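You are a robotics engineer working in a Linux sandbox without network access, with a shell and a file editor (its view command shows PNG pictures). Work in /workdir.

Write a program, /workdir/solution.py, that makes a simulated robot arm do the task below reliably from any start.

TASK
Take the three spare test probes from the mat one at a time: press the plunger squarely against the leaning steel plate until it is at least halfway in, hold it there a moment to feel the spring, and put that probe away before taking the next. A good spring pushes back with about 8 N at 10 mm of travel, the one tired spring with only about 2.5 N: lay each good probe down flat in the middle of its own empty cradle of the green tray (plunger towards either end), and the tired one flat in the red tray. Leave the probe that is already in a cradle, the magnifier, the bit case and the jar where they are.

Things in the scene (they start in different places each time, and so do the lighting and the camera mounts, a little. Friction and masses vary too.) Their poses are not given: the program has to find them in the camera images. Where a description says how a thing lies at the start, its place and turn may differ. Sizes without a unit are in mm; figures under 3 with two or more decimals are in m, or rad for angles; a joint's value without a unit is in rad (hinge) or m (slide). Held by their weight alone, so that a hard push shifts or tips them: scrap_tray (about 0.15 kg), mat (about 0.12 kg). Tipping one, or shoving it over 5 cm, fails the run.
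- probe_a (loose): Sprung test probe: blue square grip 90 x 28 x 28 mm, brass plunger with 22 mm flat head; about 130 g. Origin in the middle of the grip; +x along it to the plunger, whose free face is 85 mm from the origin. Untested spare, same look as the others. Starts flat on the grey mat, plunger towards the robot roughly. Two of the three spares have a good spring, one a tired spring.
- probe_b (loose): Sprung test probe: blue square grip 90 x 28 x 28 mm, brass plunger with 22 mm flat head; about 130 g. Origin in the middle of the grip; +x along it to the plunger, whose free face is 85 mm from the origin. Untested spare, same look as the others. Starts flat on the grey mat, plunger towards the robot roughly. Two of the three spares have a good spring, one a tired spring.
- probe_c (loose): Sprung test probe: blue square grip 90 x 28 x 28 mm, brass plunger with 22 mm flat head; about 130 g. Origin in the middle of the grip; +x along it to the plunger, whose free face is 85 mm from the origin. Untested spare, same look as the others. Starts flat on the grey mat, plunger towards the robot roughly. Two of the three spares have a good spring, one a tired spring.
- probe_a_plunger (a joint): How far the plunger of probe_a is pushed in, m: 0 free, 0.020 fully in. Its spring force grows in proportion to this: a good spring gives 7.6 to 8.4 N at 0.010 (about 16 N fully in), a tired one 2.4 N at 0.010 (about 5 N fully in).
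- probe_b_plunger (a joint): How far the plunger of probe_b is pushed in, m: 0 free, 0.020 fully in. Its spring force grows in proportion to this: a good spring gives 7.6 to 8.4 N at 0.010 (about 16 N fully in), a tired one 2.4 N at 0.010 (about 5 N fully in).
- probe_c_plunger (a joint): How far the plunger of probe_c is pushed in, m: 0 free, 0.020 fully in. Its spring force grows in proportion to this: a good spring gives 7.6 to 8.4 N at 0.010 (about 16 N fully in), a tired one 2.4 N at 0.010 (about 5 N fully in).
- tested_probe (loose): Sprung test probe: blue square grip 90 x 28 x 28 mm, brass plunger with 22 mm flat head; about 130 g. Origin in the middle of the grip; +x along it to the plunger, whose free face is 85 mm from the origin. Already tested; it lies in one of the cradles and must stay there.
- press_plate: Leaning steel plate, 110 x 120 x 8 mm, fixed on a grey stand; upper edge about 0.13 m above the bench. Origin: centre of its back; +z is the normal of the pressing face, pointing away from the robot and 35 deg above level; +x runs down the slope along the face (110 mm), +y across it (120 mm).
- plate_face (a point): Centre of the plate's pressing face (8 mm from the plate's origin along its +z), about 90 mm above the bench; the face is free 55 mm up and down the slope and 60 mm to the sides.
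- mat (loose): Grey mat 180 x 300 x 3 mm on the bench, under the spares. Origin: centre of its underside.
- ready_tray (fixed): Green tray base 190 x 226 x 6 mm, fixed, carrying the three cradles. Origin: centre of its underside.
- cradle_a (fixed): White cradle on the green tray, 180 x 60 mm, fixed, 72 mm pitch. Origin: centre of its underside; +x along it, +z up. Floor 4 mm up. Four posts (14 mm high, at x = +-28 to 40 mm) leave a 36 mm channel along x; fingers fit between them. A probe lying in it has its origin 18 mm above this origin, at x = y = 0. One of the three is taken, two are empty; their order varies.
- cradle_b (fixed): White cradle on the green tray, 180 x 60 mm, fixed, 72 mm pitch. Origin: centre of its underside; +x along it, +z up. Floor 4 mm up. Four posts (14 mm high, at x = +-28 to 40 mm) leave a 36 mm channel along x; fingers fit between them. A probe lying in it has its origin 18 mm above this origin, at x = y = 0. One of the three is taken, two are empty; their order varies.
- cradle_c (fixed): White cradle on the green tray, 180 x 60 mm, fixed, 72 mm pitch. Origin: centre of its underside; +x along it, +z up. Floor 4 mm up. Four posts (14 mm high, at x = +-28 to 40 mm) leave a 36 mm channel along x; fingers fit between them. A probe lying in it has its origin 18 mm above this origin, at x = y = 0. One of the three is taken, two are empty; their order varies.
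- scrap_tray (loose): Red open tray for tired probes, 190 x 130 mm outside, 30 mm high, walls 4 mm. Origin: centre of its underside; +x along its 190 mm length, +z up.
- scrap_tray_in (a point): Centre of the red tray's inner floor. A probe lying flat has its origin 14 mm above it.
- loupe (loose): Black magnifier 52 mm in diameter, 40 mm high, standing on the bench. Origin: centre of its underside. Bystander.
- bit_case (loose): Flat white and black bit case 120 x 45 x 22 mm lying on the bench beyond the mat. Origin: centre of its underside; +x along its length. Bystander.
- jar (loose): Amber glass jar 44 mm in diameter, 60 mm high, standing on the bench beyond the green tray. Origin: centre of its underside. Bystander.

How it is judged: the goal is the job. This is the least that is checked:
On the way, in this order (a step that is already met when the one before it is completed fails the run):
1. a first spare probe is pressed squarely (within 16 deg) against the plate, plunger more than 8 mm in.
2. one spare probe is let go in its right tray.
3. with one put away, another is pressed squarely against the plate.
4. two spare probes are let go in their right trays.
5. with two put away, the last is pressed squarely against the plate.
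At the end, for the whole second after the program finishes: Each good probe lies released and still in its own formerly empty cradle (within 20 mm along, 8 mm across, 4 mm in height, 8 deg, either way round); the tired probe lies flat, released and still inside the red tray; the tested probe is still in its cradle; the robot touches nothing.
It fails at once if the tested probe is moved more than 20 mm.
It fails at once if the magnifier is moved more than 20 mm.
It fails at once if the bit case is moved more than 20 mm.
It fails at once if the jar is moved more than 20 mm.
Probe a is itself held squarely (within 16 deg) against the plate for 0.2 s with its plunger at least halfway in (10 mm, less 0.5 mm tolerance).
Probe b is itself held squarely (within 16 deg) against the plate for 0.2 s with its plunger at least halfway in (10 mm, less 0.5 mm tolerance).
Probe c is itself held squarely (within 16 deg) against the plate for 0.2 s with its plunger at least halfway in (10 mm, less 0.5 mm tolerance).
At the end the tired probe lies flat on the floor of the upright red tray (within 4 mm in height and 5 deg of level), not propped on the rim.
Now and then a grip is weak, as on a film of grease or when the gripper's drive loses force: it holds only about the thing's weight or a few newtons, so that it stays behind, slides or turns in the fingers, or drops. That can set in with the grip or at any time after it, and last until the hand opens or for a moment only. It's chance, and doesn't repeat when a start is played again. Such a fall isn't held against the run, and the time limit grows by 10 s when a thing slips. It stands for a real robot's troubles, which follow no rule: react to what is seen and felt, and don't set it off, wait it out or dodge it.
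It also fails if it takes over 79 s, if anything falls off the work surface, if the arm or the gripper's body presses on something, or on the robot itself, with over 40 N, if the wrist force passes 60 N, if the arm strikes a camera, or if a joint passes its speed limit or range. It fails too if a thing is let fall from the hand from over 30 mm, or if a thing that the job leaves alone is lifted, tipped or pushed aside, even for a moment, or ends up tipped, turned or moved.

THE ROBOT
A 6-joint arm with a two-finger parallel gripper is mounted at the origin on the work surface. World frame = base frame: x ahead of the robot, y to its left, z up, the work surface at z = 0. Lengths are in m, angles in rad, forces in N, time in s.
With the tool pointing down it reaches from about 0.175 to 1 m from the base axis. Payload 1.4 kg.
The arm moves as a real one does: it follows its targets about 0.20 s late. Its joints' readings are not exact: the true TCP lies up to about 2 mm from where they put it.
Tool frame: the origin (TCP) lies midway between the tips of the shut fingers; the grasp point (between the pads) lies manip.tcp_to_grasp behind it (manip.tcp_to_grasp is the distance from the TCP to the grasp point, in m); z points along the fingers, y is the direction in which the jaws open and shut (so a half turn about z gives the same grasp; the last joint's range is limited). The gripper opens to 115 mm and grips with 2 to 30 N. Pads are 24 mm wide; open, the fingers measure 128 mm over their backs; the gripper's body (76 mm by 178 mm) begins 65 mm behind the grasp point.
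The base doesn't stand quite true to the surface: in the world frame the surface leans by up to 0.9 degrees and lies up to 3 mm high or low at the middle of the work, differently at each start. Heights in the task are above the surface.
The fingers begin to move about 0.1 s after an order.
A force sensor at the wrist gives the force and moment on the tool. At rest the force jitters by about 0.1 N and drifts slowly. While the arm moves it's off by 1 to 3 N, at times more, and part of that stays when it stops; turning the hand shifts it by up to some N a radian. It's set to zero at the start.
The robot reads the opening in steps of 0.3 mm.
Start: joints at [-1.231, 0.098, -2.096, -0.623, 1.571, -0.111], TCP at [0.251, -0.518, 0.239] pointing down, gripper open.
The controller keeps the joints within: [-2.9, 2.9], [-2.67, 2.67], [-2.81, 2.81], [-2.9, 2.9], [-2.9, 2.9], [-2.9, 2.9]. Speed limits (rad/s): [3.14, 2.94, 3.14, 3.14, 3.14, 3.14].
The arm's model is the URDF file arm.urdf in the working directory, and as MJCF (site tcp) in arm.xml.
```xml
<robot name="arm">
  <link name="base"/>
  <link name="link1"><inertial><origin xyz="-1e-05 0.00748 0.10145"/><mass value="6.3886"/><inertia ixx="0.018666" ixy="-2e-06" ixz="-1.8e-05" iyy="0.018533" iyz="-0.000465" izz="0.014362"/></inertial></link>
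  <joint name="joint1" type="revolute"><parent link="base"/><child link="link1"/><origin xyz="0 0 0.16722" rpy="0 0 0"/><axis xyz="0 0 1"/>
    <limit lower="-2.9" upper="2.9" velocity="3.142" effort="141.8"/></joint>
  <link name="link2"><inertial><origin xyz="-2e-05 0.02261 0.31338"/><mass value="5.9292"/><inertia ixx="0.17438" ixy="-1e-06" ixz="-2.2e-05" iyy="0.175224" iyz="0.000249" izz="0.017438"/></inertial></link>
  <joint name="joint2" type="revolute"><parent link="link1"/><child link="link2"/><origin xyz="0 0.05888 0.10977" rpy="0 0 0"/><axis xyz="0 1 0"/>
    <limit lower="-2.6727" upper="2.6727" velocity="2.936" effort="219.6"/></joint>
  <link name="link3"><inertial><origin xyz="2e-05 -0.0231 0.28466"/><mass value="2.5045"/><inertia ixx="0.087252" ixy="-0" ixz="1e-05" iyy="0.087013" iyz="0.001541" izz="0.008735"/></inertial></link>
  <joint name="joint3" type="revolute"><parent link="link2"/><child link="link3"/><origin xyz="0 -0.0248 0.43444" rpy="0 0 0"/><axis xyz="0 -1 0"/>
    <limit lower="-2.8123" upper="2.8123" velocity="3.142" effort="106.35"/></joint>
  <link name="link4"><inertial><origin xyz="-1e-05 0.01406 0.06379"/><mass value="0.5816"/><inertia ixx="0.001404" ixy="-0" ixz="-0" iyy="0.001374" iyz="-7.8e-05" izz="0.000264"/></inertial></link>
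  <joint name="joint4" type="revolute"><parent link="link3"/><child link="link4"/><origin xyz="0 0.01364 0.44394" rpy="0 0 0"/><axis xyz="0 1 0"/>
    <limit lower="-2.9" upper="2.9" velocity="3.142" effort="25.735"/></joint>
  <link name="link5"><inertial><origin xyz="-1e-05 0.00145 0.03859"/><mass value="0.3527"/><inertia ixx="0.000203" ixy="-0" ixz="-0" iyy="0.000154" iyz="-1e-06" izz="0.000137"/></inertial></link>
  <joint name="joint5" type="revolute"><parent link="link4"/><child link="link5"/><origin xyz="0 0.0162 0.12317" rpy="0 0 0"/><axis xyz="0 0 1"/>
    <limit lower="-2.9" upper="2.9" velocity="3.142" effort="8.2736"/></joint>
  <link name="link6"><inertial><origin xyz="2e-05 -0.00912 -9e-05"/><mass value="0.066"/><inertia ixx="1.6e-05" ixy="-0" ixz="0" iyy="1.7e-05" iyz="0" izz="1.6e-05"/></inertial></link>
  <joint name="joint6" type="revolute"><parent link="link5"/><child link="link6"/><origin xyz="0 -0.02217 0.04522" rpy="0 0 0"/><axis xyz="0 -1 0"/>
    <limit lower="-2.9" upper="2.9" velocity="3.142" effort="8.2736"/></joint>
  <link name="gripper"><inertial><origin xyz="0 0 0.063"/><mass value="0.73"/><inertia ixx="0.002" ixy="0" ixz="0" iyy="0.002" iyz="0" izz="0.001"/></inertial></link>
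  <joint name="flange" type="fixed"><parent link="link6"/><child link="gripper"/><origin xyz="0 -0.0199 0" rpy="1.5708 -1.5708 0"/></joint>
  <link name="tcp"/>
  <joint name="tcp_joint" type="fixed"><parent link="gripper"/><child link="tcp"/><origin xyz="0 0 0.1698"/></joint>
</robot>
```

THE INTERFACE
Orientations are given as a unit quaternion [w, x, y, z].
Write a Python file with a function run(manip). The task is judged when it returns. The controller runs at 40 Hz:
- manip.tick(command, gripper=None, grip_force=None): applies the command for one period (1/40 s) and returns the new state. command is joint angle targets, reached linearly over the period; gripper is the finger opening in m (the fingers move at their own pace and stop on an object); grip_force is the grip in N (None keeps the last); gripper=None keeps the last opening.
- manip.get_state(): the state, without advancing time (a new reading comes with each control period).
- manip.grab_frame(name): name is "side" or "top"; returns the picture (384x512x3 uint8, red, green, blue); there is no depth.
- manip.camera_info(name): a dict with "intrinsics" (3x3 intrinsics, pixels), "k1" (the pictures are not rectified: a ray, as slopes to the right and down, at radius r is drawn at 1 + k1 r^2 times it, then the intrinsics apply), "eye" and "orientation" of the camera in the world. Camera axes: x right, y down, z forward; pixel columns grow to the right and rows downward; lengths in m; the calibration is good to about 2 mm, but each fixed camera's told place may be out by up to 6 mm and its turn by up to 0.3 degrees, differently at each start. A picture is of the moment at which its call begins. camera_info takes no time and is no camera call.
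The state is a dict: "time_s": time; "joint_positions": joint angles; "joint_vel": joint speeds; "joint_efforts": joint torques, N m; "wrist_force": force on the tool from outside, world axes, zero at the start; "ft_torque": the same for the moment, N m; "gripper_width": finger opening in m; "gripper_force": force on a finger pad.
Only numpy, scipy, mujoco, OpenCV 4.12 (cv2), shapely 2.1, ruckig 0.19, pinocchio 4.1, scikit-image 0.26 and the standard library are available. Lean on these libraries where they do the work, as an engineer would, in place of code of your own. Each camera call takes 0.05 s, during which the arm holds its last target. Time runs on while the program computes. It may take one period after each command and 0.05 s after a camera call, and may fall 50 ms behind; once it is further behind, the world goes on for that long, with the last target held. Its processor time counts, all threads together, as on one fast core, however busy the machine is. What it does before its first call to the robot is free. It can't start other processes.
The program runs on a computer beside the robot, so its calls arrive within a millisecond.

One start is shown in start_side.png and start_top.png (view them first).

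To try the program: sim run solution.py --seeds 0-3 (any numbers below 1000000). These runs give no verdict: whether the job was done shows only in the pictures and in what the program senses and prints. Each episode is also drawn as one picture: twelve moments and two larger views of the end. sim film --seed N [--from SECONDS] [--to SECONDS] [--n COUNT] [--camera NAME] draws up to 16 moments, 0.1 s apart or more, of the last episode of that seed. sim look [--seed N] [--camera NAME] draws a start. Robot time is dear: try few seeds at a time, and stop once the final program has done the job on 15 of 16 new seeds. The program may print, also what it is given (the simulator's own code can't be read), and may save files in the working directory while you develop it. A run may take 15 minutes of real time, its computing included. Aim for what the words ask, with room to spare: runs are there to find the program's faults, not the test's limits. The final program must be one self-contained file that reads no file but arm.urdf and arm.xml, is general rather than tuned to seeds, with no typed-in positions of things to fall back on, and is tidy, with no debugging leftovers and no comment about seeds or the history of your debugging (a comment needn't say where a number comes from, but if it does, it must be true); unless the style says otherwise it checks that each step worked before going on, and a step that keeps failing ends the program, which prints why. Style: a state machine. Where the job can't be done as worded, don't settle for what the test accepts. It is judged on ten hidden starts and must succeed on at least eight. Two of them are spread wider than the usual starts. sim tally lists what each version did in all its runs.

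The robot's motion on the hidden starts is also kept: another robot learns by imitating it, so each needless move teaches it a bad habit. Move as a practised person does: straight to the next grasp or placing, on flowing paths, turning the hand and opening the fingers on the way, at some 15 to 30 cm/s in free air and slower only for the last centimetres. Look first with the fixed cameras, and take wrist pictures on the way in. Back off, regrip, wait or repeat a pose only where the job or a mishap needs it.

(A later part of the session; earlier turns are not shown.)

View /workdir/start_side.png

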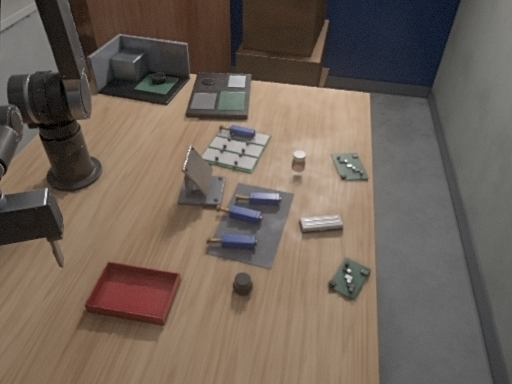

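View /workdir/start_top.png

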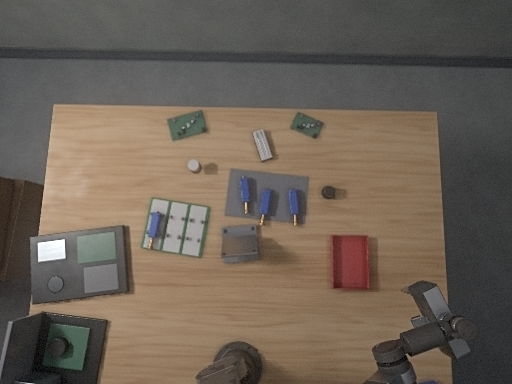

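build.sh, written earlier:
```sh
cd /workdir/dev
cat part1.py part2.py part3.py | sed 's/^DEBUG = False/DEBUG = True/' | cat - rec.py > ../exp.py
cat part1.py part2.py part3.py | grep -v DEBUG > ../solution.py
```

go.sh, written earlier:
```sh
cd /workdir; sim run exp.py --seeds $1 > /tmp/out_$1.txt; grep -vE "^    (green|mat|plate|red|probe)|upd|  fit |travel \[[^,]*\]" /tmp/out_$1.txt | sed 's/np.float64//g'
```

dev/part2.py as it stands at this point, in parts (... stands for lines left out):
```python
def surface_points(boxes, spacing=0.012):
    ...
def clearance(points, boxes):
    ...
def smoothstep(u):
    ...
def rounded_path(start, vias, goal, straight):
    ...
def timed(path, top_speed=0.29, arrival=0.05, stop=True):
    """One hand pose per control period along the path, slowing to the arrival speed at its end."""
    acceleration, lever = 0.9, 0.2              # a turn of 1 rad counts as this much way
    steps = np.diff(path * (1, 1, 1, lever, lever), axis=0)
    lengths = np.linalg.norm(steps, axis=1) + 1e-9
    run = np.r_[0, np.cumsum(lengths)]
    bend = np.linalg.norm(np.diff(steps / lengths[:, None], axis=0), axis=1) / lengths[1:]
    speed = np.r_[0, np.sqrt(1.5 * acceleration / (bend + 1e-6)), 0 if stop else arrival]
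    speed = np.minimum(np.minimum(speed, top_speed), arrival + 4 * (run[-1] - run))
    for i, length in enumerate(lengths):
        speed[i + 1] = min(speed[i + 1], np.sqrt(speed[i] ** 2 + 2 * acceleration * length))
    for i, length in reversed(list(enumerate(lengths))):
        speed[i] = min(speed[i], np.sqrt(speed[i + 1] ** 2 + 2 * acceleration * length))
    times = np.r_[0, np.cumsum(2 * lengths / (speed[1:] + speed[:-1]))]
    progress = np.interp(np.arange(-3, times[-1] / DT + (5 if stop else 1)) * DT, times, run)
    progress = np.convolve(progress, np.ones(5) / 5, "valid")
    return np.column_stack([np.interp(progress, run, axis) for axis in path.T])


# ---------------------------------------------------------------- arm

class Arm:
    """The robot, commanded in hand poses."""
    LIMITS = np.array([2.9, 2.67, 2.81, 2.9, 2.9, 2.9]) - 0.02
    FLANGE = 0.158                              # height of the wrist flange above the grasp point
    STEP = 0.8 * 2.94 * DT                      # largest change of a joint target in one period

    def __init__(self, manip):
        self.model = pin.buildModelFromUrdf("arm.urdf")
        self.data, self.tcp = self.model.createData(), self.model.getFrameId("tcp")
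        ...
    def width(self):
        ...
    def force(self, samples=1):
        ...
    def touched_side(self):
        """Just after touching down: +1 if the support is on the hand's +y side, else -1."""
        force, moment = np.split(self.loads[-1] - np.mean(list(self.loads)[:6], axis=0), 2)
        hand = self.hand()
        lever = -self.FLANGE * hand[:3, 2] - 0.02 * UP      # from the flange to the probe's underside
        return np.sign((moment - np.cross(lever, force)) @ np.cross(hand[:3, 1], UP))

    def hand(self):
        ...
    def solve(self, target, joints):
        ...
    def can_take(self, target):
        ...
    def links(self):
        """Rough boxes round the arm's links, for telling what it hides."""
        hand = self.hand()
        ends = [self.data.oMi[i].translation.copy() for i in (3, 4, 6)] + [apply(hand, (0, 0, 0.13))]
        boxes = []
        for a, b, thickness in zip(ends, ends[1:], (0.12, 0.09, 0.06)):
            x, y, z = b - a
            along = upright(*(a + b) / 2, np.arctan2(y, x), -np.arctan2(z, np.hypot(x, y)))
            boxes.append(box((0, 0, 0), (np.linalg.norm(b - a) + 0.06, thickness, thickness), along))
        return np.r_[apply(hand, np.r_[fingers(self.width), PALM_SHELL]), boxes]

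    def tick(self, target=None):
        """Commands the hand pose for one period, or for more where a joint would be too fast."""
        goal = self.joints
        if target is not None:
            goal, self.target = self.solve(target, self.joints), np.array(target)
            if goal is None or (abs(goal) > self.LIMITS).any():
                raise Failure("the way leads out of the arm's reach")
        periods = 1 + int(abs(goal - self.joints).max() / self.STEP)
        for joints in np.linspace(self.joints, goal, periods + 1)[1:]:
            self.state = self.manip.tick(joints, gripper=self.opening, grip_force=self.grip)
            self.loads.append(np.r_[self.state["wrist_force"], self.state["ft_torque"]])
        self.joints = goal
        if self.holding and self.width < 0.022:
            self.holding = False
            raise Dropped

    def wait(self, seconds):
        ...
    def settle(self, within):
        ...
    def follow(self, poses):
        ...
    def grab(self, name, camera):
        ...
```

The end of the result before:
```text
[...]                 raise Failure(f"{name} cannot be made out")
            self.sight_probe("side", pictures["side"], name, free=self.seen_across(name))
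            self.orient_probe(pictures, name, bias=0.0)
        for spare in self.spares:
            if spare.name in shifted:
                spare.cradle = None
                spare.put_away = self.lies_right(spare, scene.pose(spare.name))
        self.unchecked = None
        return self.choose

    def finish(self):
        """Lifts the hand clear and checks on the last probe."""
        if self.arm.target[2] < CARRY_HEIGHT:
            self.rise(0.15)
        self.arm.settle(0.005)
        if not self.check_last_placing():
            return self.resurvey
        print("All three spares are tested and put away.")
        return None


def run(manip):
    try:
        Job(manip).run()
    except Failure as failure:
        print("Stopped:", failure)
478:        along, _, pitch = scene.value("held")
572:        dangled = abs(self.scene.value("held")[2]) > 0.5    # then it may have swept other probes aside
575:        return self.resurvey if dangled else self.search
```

```bash
cd /workdir && grep -c DEBUG solution.py; sim run solution.py --seeds 1000-1003
```

```text
0
seed 1000: ran (30.59 s, 1.17 s of it while the program computed)
  peaks (forces smoothed over 0.04 s; joint_speed as a share of its limit): {'wrist_N': 11.57, 'joint_speed': 0.55}
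  printed:
      7.9 s  spare 3: 11.3 N at 14 mm: good
     10.9 s  spare 3: put away
     16.4 s  spare 1: 11.6 N at 14 mm: good
     19.0 s  spare 1: put away
     24.9 s  spare 2: 3.7 N at 15 mm: tired
     28.3 s  spare 2: put away
    All three spares are tested and put away.
seed 1001: ran (33.69 s, 0.92 s of it while the program computed)
  peaks (forces smoothed over 0.04 s; joint_speed as a share of its limit): {'wrist_N': 11.28, 'joint_speed': 0.43}
  printed:
      4.9 s  spare 3: lost from the fingers
     10.2 s  spare 3: 10.8 N at 14 mm: good
     13.1 s  spare 3: put away
     18.7 s  spare 1: 3.7 N at 15 mm: tired
     22.0 s  spare 1: put away
     28.4 s  spare 2: 11.3 N at 14 mm: good
     31.4 s  spare 2: put away
    All three spares are tested and put away.
seed 1002: ran (36.95 s, 1.07 s of it while the program computed)
  peaks (forces smoothed over 0.04 s; joint_speed as a share of its limit): {'wrist_N': 13.34, 'joint_speed': 0.51}
  printed:
      7.7 s  spare 3: 11.1 N at 14 mm: good
     10.6 s  spare 3: put away
     12.4 s  spare 3: does not lie right
     22.4 s  spare 2: 2.7 N at 14 mm: tired
     25.4 s  spare 2: put away
     31.6 s  spare 1: 11.7 N at 15 mm: good
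     34.6 s  spare 1: put away
    All three spares are tested and put away.
seed 1003: ran (32.49 s, 0.94 s of it while the program computed)
  peaks (forces smoothed over 0.04 s; joint_speed as a share of its limit): {'wrist_N': 11.69, 'joint_speed': 0.4}
  printed:
      7.8 s  spare 3: 3.6 N at 15 mm: tired
     10.8 s  spare 3: put away
     17.3 s  spare 2: 11.8 N at 15 mm: good
     20.6 s  spare 2: put away
     26.8 s  spare 1: 11.1 N at 14 mm: good
     30.2 s  spare 1: put away
    All three spares are tested and put away.
seed 1000 drawn, picture: /workdir/pics/film_28_1000.png
seed 1001 drawn, picture: /workdir/pics/film_28_1001.png
seed 1002 drawn, picture: /workdir/pics/film_28_1002.png
seed 1003 drawn, picture: /workdir/pics/film_28_1003.png
4 run
```

View /workdir/pics/film_28_1000.png

View /workdir/pics/film_28_1001.png

View /workdir/pics/film_28_1002.png

View /workdir/pics/film_28_1003.png

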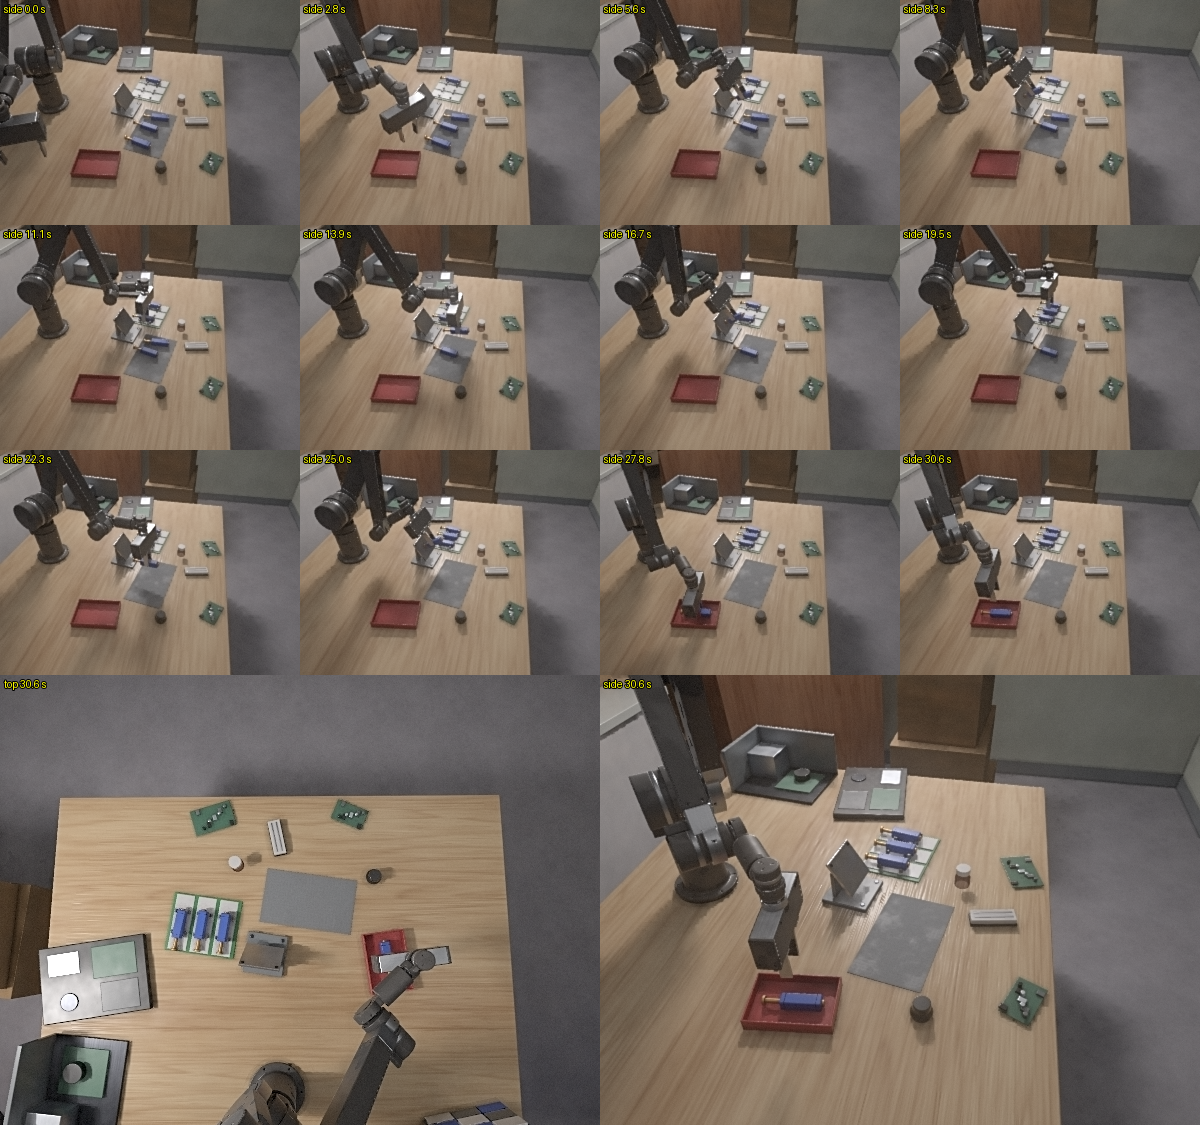

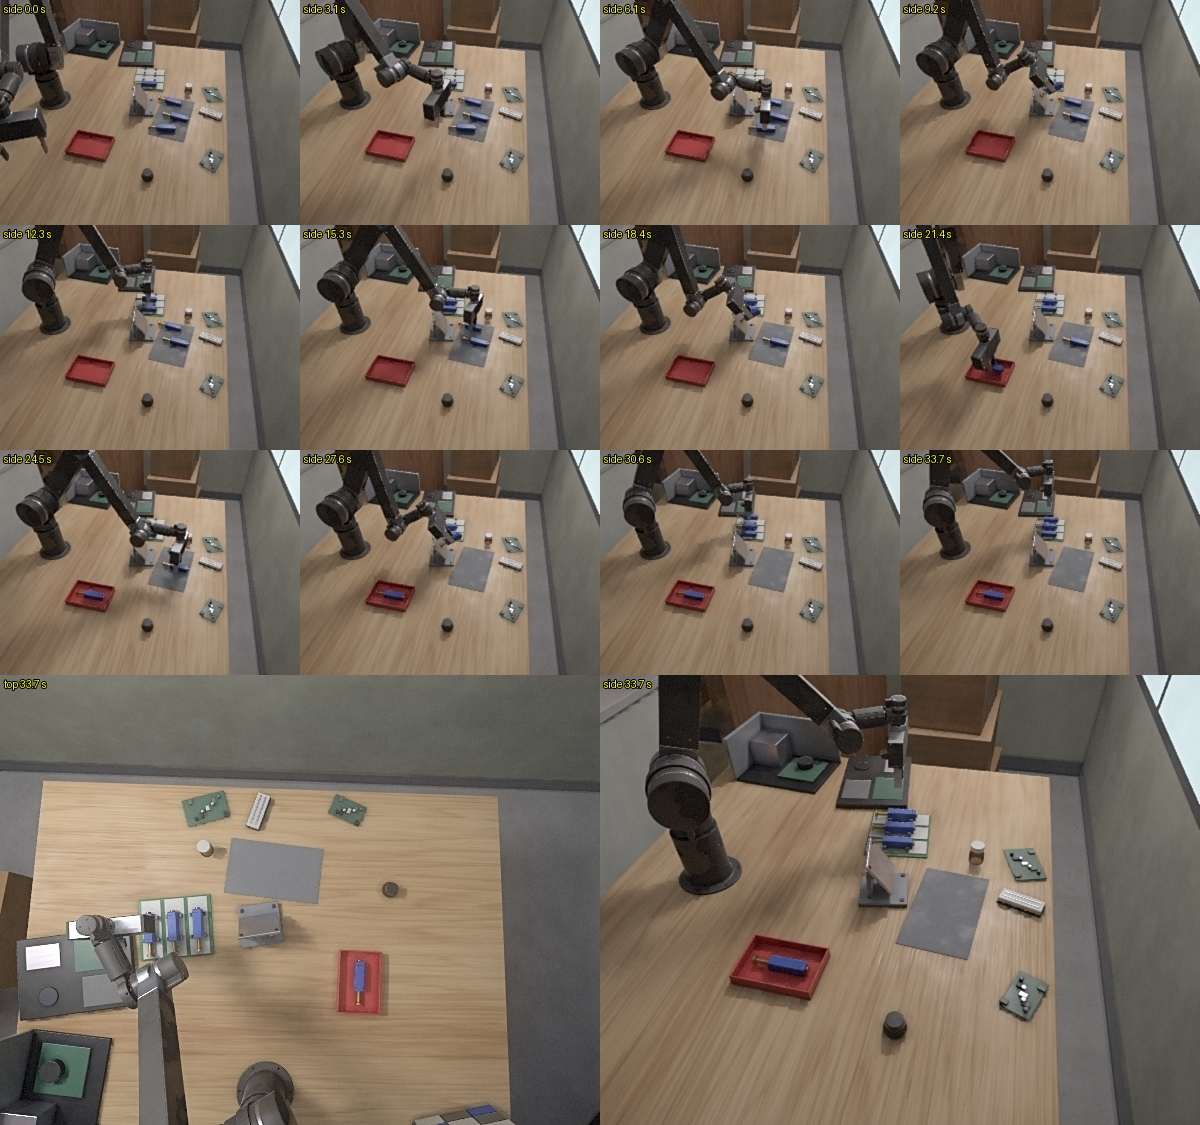

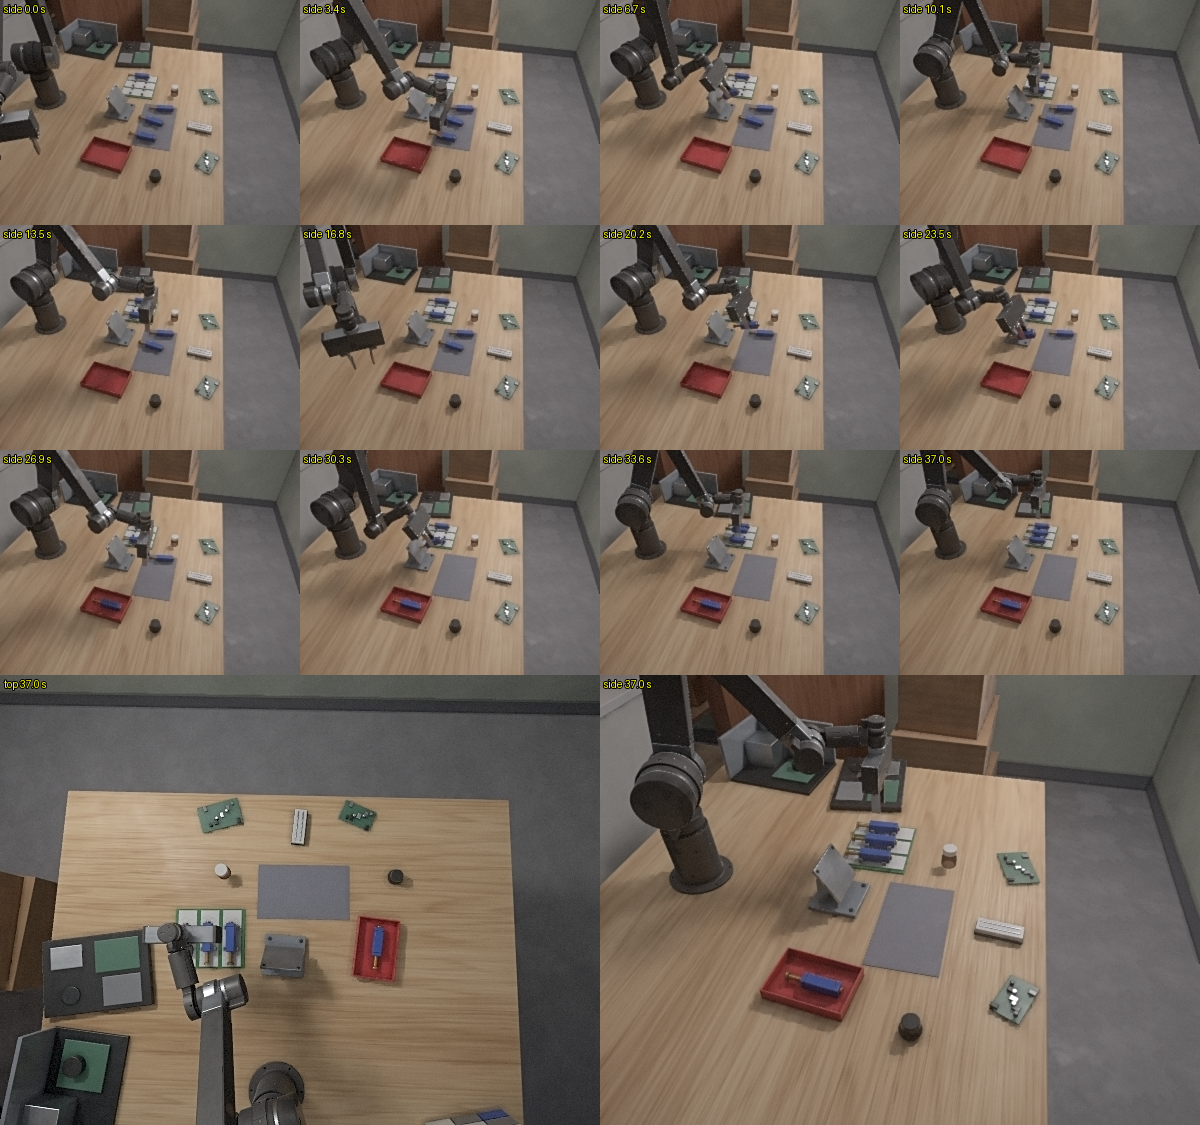

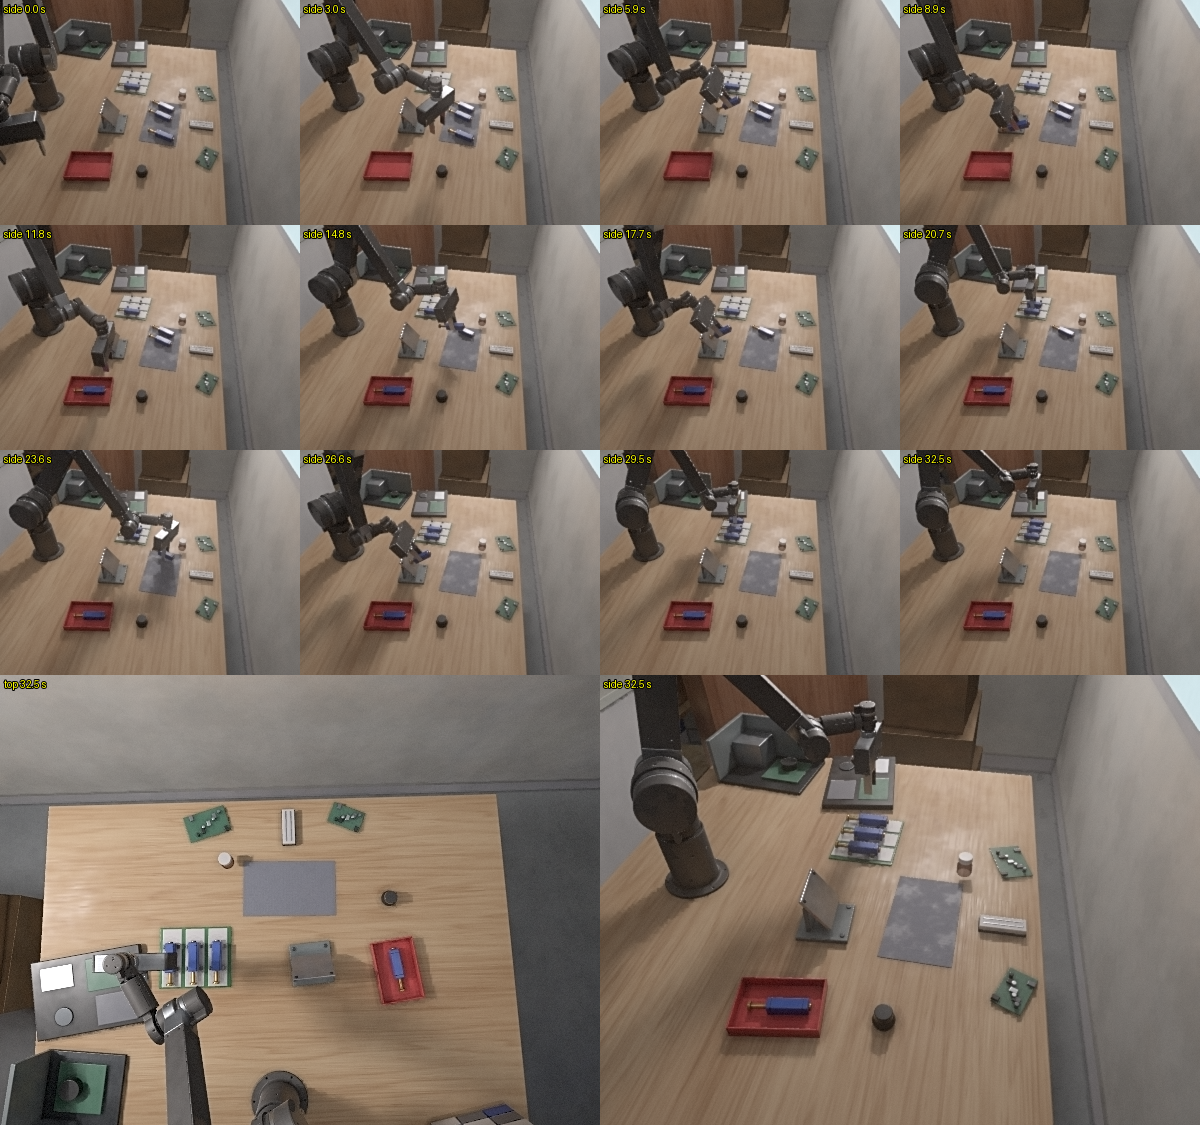

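```bash
cd /workdir && cat dev/go.sh dev/build.sh dev/replay.py; grep -n DEBUG dev/part3.py dev/part1.py dev/part2.py | cut -c1-220; sim film --seed 1002 --from 11 --to 13 --n 4 --camera top
```

```bash
cd /workdir && sh dev/go.sh 1002; ls -t logs | head -2
```

```text
cd /workdir; sim run exp.py --seeds $1 > /tmp/out_$1.txt; grep -vE "^    (green|mat|plate|red|probe)|upd|  fit |travel \[[^,]*\]" /tmp/out_$1.txt | sed 's/np.float64//g'
cd /workdir/dev
cat part1.py part2.py part3.py | sed 's/^DEBUG = False/DEBUG = True/' | cat - rec.py > ../exp.py
cat part1.py part2.py part3.py | grep -v DEBUG > ../solution.py
import sys,pickle,numpy as np,os
os.chdir('/workdir'); sys.path.insert(0,'.')
class Replay:
    tcp_to_grasp=.0115
    def __init__(s,fn): s.L=pickle.load(open(f'logs/{fn}.pkl','rb')); s.f=0; s.i=0; s.T=[x[2] for x in s.L['ticks']]
    def get_state(s): return s.L['frames'][min(s.f,len(s.L['frames'])-1)][1]
    def camera_info(s,n): return s.L['info'][n]
    def grab_frame(s,n):
        m,st,f=s.L['frames'][s.f]; assert m==n,(m,n,st['time_s']); s.f+=1
        while s.i<len(s.T) and s.T[s.i]['time_s']<=st['time_s']+1e-6: s.i+=1
        return f
    def tick(s,q,gripper=None,grip_force=None):
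        if s.i<len(s.T) and s.T[s.i]['time_s']<=s.get_state()['time_s']+1e-6: s.i+=1
        return s.T[s.i-1]
if __name__=='__main__':
    import exp
    exp._run(Replay(sys.argv[1]))
dev/part3.py:100:        if DEBUG: print("  fit", name, np.round(place, 4), "expl %.2f view %.2f warmth %.2f" % (fit.explained, fit.in_view, fit.warmth))
dev/part3.py:188:        if DEBUG: print("  shifts", np.round(np.r_[shifts, slides, top.x[1], turn * .0573] * 1e3, 1))
dev/part3.py:221:            if DEBUG: print("  PLACED", view, np.round(coordinates(inv(self.scene.pose("green tray" if spare.spring == "good" else "red tray")) @ fitted) * 1e3, 1))
dev/part3.py:317:        if DEBUG: print("  travel", [round(o[0], 3) for o in options])
dev/part3.py:370:        if DEBUG: print("  touch above %.1f mm" % (above * 1e3))
dev/part3.py:515:        if DEBUG: print("  press", spring, "onset %.1f travel %.1f push %.2f misfit %.2f" % (onset * 1e3, travel * 1e3, push, misfit))
dev/part1.py:224:        self.explained = 1 - np.mean(result.fun ** 2) / (self.seen.var(1).mean() + 1e-9)  # DEBUG
dev/part1.py:303:        if DEBUG: print(what, round(score, 2), np.round(place, 3))
dev/part1.py:419:        if DEBUG: print("   upd", names, np.round(miss, 3), round(surprise, 1))
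dev/part1.py:448:DEBUG = False
picture: /workdir/pics/part_4_1002.png
```

```text
seed 1002: ran (36.64 s, 0.97 s of it while the program computed)
  peaks (forces smoothed over 0.04 s; joint_speed as a share of its limit): {'wrist_N': 13.14, 'joint_speed': 0.51}
  printed:
      shifts [-1.  -5.5  1.   5.5 -5.1  0.2]
      press good onset 1.3 travel 14.1 push 11.09 misfit 0.27
      shifts [-1.  -2.5  0.5  1.  -1.6  0.5]
      7.5 s  spare 3: 11.1 N at 14 mm: good
      touch above -0.6 mm
     10.4 s  spare 3: put away
      PLACED side [  8.8 -69.8  24.  137.1   0. ]
     12.3 s  spare 3: does not lie right
      shifts [ 1.  -1.5  1.   1.5 -0.7  0.1]
      press tired onset -1.5 travel 14.7 push 3.35 misfit 0.19
      shifts [-2.  -2.   2.5  0.5 -1.3  1.1]
     22.3 s  spare 2: 3.4 N at 15 mm: tired
      touch above 0.7 mm
     25.4 s  spare 2: put away
      PLACED top [18.6 -2.8 18.  -5.8  0. ]
      shifts [-0.5 -1.5  0.5  1.5 -0.   3.4]
      press good onset -1.7 travel 14.2 push 11.57 misfit 0.19
      shifts [-3.5 -2.5  3.5  1.  -0.6  1.8]
     31.6 s  spare 1: 11.6 N at 14 mm: good
      touch above 3.1 mm
     34.3 s  spare 1: put away
      PLACED side [ 2.1 -0.8 24.  32.3  0. ]
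    All three spares are tested and put away.
    log /workdir/logs/0.7641.pkl
seed 1002 drawn, picture: /workdir/pics/film_29_1002.png
1 run
0.7641.pkl
0.7657.pkl
```

```bash
cd /workdir && cat /tmp/out_1002.txt | sed 's/np.float64//g' | head -70; cat > /tmp/a.py <<'E'
import pickle,cv2,numpy as np
L=pickle.load(open('/workdir/logs/0.7641.pkl','rb'))
for i,(m,st,f) in enumerate(L['frames']): print(i,m,st['time_s'])
F=L['frames']
ims=[]
for i in (6,7):
    f=F[i][2]
    c=f[140:260,130:310] if F[i][0]=='top' else f[90:210,170:350]
    ims.append(cv2.resize(c,None,fx=4,fy=4,interpolation=cv2.INTER_CUBIC))
cv2.imwrite('/tmp/a.png',np.hstack(ims)[...,::-1])
E
python /tmp/a.py
```

View /tmp/a.png

```text
seed 1002: ran (36.64 s, 0.97 s of it while the program computed)
  peaks (forces smoothed over 0.04 s; joint_speed as a share of its limit): {'wrist_N': 13.14, 'joint_speed': 0.51}
  printed:
    green tray 0.98 [0.462 0.226 0.   ]
    mat 0.93 [ 0.622 -0.07   0.   ]
    plate 0.93 [ 0.41  -0.014  0.   ]
    red tray 0.94 [ 0.446 -0.31  -0.175]
      fit red tray [ 0.4442 -0.3074  0.     -0.1093  0.    ] expl 0.96 view 1.00 warmth 0.98
       upd ('top', 'bench', 'red tray') [ 0.702 -0.48   0.065] 0.2
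    probe 0.79 [0.458 0.298 0.175]
    probe 0.75 [0.646 0.042 0.175]
    probe 0.73 [ 0.61  -0.066 -0.175]
    probe 0.72 [ 0.594 -0.174 -0.175]
      fit tested probe [0.456  0.2986 0.024  0.0541 0.    ] expl 0.93 view 1.00 warmth -0.64
       upd ('top', 'bench', 'tested probe') [ 0.192 -0.536 -0.12 ] 0.4
      fit spare 1 [0.6466 0.0453 0.017  0.13   0.    ] expl 0.89 view 1.00 warmth -0.67
       upd ('top', 'bench', 'spare 1') [ 0.889  0.186 -0.046] 0.2
      fit spare 2 [ 0.6092 -0.0635  0.017  -0.192   0.    ] expl 0.84 view 1.00 warmth -0.75
       upd ('top', 'bench', 'spare 2') [ 0.674 -0.207 -0.018] 0.1
      fit spare 3 [ 0.5933 -0.1723  0.017  -0.0544  0.    ] expl 0.87 view 1.00 warmth -0.78
       upd ('top', 'bench', 'spare 3') [ 0.464 -0.166  0.121] 0.4
      fit mat [ 0.6216 -0.0716  0.      0.0131  0.    ] expl 0.35 view 0.82 warmth -0.06
       upd ('top', 'bench', 'mat') [-0.421 -0.106  0.013] 0.1
      fit plate [ 0.4116 -0.0159  0.     -0.0507  0.    ] expl 0.30 view 1.00 warmth 0.03
       upd ('top', 'bench', 'plate') [-0.521  0.425 -0.05 ] 0.2
      fit green tray [0.4617 0.2273 0.     0.0297 0.    ] expl 0.69 view 0.91 warmth 0.01
       upd ('top', 'bench', 'green tray') [ 0.355 -0.07   0.029] 0.1
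      fit mat [ 0.6208 -0.0763  0.      0.0116  0.    ] expl 0.36 view 0.72 warmth -0.00
       upd ('side', 'bench', 'mat') [ 0.622 -1.124 -0.002] 0.6
      fit plate [ 0.4114 -0.015   0.     -0.0529  0.    ] expl 0.52 view 1.00 warmth 0.04
       upd ('side', 'bench', 'plate') [-0.317  0.461 -0.001] 0.9
      fit green tray [0.4631 0.223  0.     0.0325 0.    ] expl 0.55 view 0.87 warmth 0.04
       upd ('side', 'bench', 'green tray') [-0.273 -0.603  0.002] 1.1
      travel [(0.108)]
       upd ('held', 'bench', 'spare 3') [0. 0. 0.] 0.0
      travel [(0.018)]
      shifts [-1.  -5.5  1.   5.5 -5.1  0.2]
       upd ('top', 'bench', 'held') [-1.556 -0.388 -0.003] 1.4
      press good onset 1.3 travel 14.1 push 11.09 misfit 0.27
      shifts [-1.  -2.5  0.5  1.  -1.6  0.5]
       upd ('top', 'bench', 'held') [-0.48  -0.29  -0.001] 1.1
      7.5 s  spare 3: 11.1 N at 14 mm: good
       upd ('held', 'bench', 'plate', 'face offset') [-0.001] 0.5
      travel [(0.005)]
      touch above -0.6 mm
       upd ('held', 'bench') [-0.001] 0.3
     10.4 s  spare 3: put away
      travel [(0.032)]
      fit spare 3 [0.4655 0.1575 0.024  0.1105 0.    ] expl 0.54 view 0.33 warmth -0.65
      fit spare 3 [0.473  0.1633 0.024  0.1665 0.    ] expl 0.76 view 0.87 warmth -0.39
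      PLACED side [  8.8 -69.8  24.  137.1   0. ]
     12.3 s  spare 3: does not lie right
      travel [(0.122)]
    red tray 0.94 [ 0.442 -0.302 -0.175]
      fit red tray [ 0.4437 -0.3023  0.     -0.1094  0.    ] expl 0.96 view 1.00 warmth 0.98
       upd ('top', 'bench', 'red tray') [-0.075  0.474  0.065] 0.2
    probe 0.8 [0.466 0.158 0.175]
    probe 0.79 [0.458 0.302 0.175]
    probe 0.75 [0.646 0.046 0.175]
    probe 0.73 [ 0.61  -0.062 -0.175]
      fit spare 3 [0.4659 0.161  0.024  0.0535 0.    ] expl 0.93 view 1.00 warmth -0.68
       upd ('top', 'bench', 'spare 3') [ 0.835 -0.012 -0.121] 0.4
      fit spare 3 [0.4656 0.161  0.0219 0.0571 0.0346] expl 0.87 view 1.00 warmth -0.38
       upd ('side', 'bench', 'spare 3') [ 0.064 -0.524 -0.016] 0.2
      travel [(0.109)]
       upd ('held', 'bench', 'spare 2') [0. 0. 0.] 0.0
      travel [(0.018)]
      shifts [ 1.  -1.5  1.   1.5 -0.7  0.1]
       upd ('top', 'bench', 'held') [-0.231  0.244 -0.   ] 0.6
      press tired onset -1.5 travel 14.7 push 3.35 misfit 0.19
0 top 0.0
1 side 0.05
2 top 5.8417
3 side 5.8917
4 top 7.4917
5 side 7.5417
6 top 12.2167
7 side 12.2667
8 top 15.5667
9 side 15.6167
10 top 20.7417
11 side 20.7917
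12 top 22.2917
13 side 22.3417
14 top 27.8167
15 top 29.9667
16 side 30.0167
17 top 31.5417
18 side 31.5917
19 top 35.2417
20 side 35.2917
```

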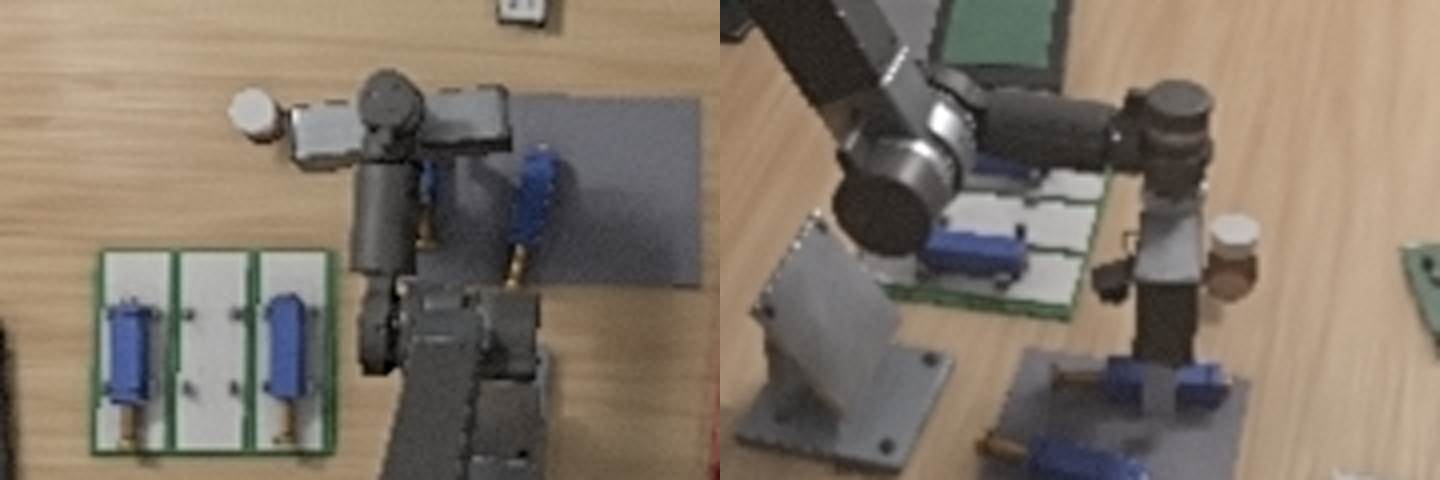

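```bash
cd /workdir && grep -c "<geom" arm.xml; grep "<geom" arm.xml | head -20; cat > /tmp/b.py <<'E'
import sys,pickle,cv2,numpy as np,os
os.chdir('/workdir'); sys.path.insert(0,'.')
import importlib, solution as S
L=pickle.load(open('/workdir/logs/0.7641.pkl','rb'))
class M:
    tcp_to_grasp=.0115
    def get_state(s): return L['frames'][0][1]
arm=S.Arm(M())
ims=[]
for i in (6,7,14,20):
    m,st,f=L['frames'][i]; arm.state=st; cam=S.Camera(L['info'][m])
    k=4; im=cv2.resize(f,None,fx=k,fy=k,interpolation=cv2.INTER_CUBIC)
    for b in arm.links():
        p=(cam.project(b)+.5)*k-.5
        cv2.polylines(im,[cv2.convexHull(np.int32(p))],True,(255,255,0),1)
    for j in (3,4,5,6):
        p=(cam.project(arm.data.oMi[j].translation)+.5)*k-.5; cv2.circle(im,tuple(map(int,p)),4,(255,0,0),-1)
    ims.append(im[130*k:300*k,130*k:330*k] if m=='top' else im[20*k:190*k,130*k:330*k])
cv2.imwrite('/tmp/a.png',np.vstack([np.hstack(ims[:2]),np.hstack(ims[2:])])[...,::-1])
E
python /tmp/b.py
```

View /tmp/a.png

```text
0
```

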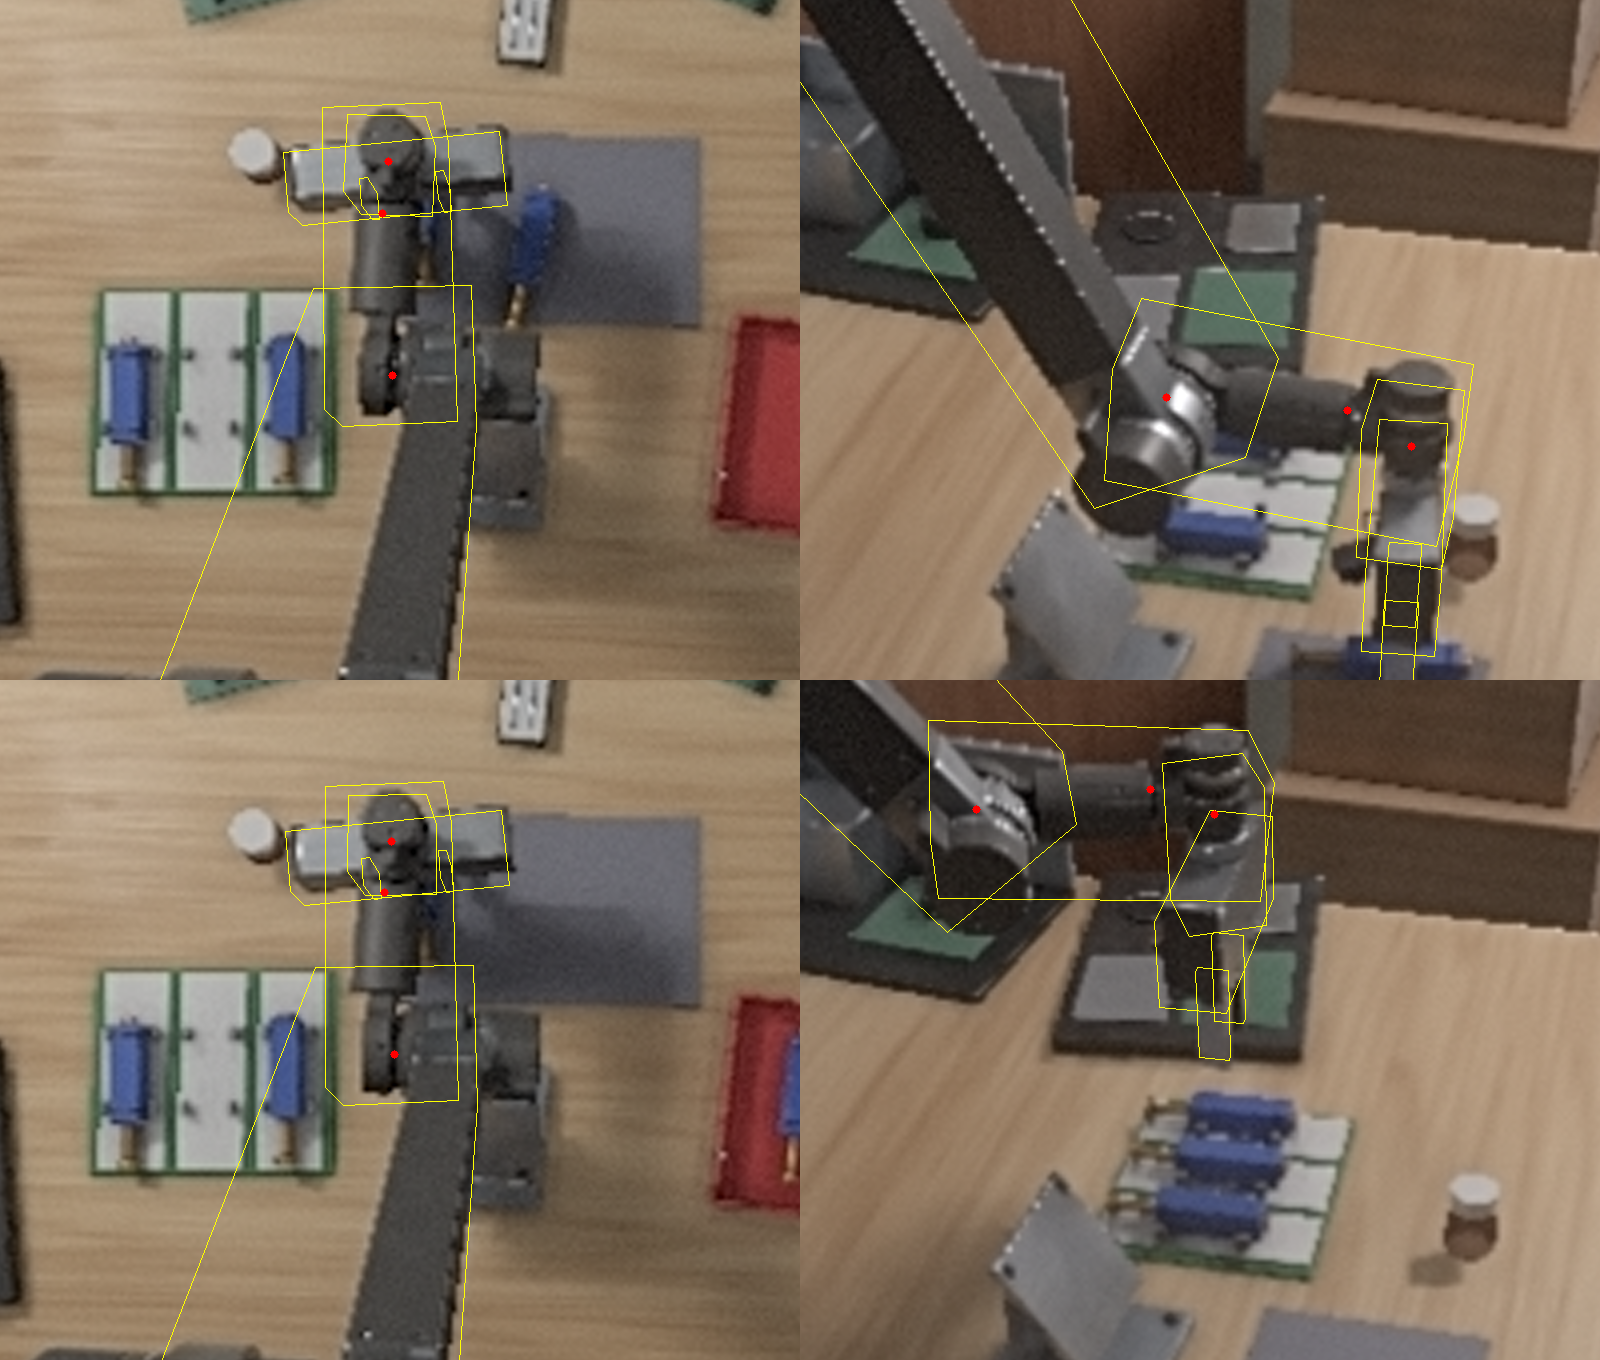

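```bash
cd /workdir && python - <<'E'
import re
p='dev/part2.py'; s=open(p).read()
old=s[s.index('        hand = self.hand()\n        ends = [self.data.oMi'):s.index('    def tick(self')]
new='''        hand = apply(self.hand(), np.r_[fingers(self.width), PALM_SHELL])
        return np.r_[hand, [box(centre, size, self.data.oMi[joint].homogeneous) for joint, centre, size in self.LINKS]]

'''
s=s.replace(old,new)
s=s.replace('''in one period

    def __init__(self, manip):''','''in one period
    LINKS = ((3, (0, -0.023, 0.23), (0.064, 0.058, 0.46)), (4, (0, -0.042, 0), (0.072, 0.134, 0.072)),
             (4, (0, 0.008, 0.09), (0.052, 0.054, 0.12)), (6, (0, 0.008, 0), (0.052, 0.1, 0.052)))  # joint, box

    def __init__(self, manip):''')
open(p,'w').write(s)
E
sh dev/build.sh; python /tmp/b.py; sed -n 208,232p dev/part3.py
```

View /tmp/a.png

```text
        return True

    def check_last_placing(self):
        """Looks whether the spare last put away lies right; if not, it is the next to be fetched.

        Where the arm hides it from both cameras, having felt it touch down must do.
        """
        spare, self.unchecked = self.unchecked, None
        for view, camera in self.cameras.items() if spare else ():
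            picture = self.arm.grab(view, camera)
            fit, fitted = self.fit_probe(picture, spare.name, front=[self.arm.links()])
            if fit.in_view < 0.7:
                continue
            if DEBUG: print("  PLACED", view, np.round(coordinates(inv(self.scene.pose("green tray" if spare.spring == "good" else "red tray")) @ fitted) * 1e3, 1))
            if fit.is_blue and self.lies_right(spare, fitted):
                self.take_in(view, spare.name, fitted, self.PROBE_NOISE[view])
                return True
            self.probe, spare.put_away, spare.cradle = spare, False, None
            self.report("does not lie right")
            return False
        return True

    # ------------------------------------------------------------ planning

    def free_cradles(self, spare):
```

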